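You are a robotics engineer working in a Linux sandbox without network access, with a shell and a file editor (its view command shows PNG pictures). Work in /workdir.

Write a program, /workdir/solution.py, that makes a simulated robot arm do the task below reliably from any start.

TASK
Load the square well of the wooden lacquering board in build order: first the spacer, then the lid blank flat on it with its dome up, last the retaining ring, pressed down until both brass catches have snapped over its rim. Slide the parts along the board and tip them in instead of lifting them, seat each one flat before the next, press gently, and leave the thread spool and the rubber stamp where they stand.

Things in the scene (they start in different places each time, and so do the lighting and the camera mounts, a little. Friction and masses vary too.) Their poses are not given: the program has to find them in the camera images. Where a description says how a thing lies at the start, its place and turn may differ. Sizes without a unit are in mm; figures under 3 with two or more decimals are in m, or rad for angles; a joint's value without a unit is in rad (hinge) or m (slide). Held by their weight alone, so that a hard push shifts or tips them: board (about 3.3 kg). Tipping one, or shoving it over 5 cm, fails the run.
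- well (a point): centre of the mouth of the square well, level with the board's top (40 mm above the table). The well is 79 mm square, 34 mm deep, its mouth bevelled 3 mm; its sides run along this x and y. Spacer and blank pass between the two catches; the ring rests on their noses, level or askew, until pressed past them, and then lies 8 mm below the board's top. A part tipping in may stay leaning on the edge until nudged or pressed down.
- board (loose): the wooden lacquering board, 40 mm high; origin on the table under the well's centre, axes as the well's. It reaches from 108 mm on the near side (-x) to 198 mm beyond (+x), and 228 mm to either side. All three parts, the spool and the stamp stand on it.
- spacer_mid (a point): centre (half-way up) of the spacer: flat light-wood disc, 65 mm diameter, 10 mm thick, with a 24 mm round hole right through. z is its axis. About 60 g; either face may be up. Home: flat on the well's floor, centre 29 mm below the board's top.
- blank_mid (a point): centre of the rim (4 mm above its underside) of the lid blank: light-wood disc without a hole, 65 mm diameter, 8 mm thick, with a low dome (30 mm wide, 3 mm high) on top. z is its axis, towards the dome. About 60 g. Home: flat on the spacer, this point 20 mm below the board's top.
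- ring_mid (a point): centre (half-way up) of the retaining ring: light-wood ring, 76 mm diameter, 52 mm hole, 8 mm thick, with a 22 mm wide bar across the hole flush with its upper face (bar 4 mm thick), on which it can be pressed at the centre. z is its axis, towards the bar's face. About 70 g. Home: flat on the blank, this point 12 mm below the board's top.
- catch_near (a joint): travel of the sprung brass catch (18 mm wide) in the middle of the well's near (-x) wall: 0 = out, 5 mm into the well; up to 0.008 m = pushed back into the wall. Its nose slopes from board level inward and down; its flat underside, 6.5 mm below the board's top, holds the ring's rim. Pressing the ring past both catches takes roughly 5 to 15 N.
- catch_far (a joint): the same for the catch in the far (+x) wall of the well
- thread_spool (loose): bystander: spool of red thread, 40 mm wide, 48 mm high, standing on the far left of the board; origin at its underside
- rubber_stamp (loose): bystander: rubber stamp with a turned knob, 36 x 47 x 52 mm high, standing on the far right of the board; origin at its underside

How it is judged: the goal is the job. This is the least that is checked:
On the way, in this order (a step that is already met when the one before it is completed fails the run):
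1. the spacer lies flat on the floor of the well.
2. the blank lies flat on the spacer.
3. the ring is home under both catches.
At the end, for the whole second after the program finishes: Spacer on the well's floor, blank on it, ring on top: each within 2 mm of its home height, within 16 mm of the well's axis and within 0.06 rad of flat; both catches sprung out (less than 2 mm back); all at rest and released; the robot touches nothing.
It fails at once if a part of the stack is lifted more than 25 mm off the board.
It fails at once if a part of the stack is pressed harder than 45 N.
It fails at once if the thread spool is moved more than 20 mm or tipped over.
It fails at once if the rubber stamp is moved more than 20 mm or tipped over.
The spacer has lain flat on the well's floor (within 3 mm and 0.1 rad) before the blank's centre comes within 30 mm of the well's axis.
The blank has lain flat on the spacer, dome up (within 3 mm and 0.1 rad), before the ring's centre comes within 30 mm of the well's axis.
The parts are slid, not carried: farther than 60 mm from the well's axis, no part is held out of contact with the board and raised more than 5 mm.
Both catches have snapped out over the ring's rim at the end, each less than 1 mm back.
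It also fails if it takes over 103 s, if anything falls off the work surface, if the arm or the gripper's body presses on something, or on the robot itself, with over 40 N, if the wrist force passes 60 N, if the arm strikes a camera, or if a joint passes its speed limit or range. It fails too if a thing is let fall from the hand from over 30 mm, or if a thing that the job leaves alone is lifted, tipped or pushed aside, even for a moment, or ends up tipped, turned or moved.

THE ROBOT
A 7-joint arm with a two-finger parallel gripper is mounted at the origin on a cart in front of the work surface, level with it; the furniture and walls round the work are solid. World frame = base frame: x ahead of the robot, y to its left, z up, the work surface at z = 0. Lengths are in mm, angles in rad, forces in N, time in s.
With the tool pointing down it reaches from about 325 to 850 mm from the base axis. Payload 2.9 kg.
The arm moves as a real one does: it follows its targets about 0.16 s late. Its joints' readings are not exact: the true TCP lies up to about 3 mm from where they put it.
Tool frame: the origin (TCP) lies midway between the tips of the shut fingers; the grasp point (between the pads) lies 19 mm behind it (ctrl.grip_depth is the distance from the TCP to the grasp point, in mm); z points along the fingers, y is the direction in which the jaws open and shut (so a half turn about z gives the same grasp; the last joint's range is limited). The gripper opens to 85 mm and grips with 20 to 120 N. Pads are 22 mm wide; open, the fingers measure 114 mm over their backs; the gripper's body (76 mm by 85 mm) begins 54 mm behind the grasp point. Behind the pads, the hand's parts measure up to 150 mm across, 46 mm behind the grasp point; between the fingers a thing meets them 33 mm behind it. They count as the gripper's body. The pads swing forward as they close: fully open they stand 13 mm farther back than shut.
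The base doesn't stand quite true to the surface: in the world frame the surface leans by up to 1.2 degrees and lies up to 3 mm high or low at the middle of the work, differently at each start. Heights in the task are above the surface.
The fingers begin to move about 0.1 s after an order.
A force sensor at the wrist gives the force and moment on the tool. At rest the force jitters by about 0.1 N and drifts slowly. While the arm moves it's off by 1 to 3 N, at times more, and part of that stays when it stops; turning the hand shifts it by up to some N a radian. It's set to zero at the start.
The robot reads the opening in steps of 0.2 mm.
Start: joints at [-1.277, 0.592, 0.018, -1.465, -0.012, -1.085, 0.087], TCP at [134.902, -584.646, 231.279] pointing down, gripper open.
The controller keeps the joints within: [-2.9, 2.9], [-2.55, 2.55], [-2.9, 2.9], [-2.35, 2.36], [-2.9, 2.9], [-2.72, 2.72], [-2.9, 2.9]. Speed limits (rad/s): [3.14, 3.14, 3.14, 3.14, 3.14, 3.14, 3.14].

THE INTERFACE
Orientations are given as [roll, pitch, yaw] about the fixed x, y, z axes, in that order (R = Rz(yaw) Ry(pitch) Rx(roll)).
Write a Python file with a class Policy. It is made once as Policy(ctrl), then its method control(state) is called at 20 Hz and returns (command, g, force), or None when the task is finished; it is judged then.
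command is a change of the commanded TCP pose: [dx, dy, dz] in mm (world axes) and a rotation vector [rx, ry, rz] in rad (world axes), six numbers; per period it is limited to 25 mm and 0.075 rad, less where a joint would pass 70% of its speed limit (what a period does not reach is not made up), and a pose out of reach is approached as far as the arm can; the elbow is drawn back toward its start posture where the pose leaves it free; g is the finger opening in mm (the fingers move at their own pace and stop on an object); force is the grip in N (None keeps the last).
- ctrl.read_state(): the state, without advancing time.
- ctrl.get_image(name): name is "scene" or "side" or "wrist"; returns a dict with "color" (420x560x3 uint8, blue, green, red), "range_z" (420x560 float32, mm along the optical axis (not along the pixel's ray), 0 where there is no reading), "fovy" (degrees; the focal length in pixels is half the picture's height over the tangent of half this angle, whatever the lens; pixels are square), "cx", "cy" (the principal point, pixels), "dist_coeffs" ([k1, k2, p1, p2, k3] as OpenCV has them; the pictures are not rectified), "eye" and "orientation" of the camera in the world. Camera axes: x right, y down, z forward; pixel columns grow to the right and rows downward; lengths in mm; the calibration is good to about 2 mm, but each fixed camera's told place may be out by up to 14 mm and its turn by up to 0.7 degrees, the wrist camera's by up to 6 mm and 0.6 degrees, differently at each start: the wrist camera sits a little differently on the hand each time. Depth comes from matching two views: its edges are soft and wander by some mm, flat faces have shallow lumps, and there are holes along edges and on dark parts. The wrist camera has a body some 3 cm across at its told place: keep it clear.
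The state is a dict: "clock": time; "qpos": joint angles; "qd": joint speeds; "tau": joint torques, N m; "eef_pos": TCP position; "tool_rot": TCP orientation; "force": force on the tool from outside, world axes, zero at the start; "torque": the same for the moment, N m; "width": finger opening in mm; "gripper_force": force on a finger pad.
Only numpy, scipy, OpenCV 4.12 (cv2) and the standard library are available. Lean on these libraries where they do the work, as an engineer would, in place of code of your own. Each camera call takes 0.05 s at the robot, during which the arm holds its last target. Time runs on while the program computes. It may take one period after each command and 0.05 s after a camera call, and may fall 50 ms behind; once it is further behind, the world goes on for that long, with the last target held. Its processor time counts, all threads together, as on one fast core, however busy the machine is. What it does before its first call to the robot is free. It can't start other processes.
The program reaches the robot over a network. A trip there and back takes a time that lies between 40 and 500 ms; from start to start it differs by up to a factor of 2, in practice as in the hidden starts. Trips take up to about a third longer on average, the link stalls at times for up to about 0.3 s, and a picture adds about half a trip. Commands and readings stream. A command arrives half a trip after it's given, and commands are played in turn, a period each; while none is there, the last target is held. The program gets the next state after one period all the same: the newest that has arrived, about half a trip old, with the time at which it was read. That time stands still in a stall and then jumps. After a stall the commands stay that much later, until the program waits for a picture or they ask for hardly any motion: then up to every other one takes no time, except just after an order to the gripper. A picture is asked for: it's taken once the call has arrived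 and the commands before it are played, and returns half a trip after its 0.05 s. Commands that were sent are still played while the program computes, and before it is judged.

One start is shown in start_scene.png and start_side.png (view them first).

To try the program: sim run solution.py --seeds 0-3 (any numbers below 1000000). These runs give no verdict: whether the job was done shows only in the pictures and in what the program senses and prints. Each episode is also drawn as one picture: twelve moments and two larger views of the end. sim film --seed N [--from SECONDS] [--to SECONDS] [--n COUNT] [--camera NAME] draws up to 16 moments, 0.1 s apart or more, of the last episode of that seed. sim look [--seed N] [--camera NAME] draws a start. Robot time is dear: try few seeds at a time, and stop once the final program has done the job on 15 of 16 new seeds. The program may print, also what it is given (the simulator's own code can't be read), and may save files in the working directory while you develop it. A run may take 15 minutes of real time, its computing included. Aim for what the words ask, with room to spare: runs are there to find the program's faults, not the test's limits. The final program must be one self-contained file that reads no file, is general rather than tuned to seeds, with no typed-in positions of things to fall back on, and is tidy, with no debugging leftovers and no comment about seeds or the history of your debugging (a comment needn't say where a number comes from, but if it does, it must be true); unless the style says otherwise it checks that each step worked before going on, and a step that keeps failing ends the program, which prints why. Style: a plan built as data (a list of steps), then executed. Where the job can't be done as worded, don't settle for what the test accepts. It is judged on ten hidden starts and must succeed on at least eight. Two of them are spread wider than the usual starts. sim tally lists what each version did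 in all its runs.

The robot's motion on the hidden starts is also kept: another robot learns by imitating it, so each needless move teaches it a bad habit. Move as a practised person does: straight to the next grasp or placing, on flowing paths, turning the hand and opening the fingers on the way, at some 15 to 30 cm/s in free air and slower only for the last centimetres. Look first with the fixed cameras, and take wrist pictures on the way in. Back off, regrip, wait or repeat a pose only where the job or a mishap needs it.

View /workdir/start_scene.png

View /workdir/start_side.png

```bash
cd /workdir; ls -la; sim --help; sim run --help; sim look --help; sim film --help; nproc; python3 -V
```

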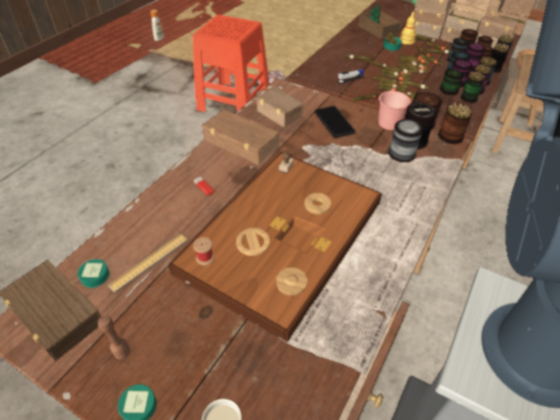

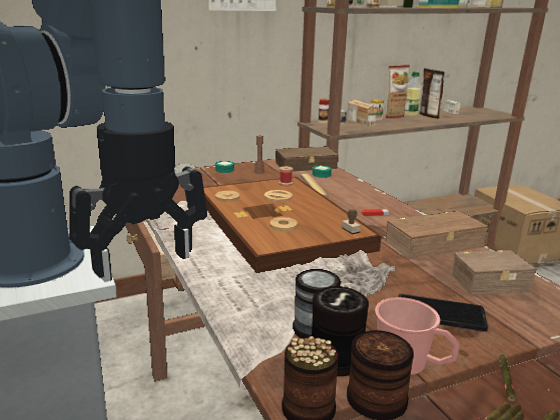

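```text
total 648
drwxr-xr-x  3 agent agent   4096 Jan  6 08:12 .
drwxr-xr-x 23 root  root    4096 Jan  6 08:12 ..
drwxr-xr-x  2 agent agent   4096 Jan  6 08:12 pics
-rw-r--r--  1 agent agent 311471 Jan  1  1970 start_scene.png
-rw-r--r--  1 agent agent 333040 Jan  1  1970 start_side.png
usage: sim [-h] {run,look,film,tally} ...

positional arguments:
  {run,look,film,tally}

options:
  -h, --help            show this help message and exit
usage: sim run [-h] [--seeds SEEDS] [--film] program

positional arguments:
  program

options:
  -h, --help     show this help message and exit
  --seeds SEEDS
  --film
usage: sim look [-h] [--seed SEED] [--camera CAMERA]

options:
  -h, --help       show this help message and exit
  --seed SEED
  --camera CAMERA
usage: sim film [-h] [--seed SEED] [--from START] [--to STOP] [--n N]
                [--camera CAMERA]

options:
  -h, --help       show this help message and exit
  --seed SEED
  --from START
  --to STOP
  --n N
  --camera CAMERA
4
Python 3.13.15
```

```bash
cd /workdir; for s in 1 2 3; do sim look --seed $s; done; sim look --seed 1 --camera wrist; ls -la . pics; sim tally; python3 -c "import numpy,scipy,cv2;print(numpy.__version__,scipy.__version__,cv2.__version__)"; python3 -c "import matplotlib"; python3 -c "import mujoco"
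```

```text
picture: /workdir/pics/look_1.png
picture: /workdir/pics/look_2.png
picture: /workdir/pics/look_3.png
picture: /workdir/pics/look_4.png
.:
total 648
drwxr-xr-x  3 agent agent   4096 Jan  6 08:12 .
drwxr-xr-x 23 root  root    4096 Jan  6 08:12 ..
drwxr-xr-x  2 agent agent   4096 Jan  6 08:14 pics
-rw-r--r--  1 agent agent 311471 Jan  1  1970 start_scene.png
-rw-r--r--  1 agent agent 333040 Jan  1  1970 start_side.png

pics:
total 1244
drwxr-xr-x 2 agent agent   4096 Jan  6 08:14 .
drwxr-xr-x 3 agent agent   4096 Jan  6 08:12 ..
-rw-r--r-- 1 agent agent 316243 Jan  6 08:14 look_1.png
-rw-r--r-- 1 agent agent 318736 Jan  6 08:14 look_2.png
-rw-r--r-- 1 agent agent 316520 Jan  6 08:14 look_3.png
-rw-r--r-- 1 agent agent 305549 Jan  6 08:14 look_4.png
no runs yet
2.3.5 1.16.1 4.12.0
Traceback (most recent call last):
  File "<string>", line 1, in <module>
    import matplotlib
ModuleNotFoundError: No module named 'matplotlib'
```

View /workdir/pics/look_1.png

View /workdir/pics/look_2.png

View /workdir/pics/look_3.png

View /workdir/pics/look_4.png

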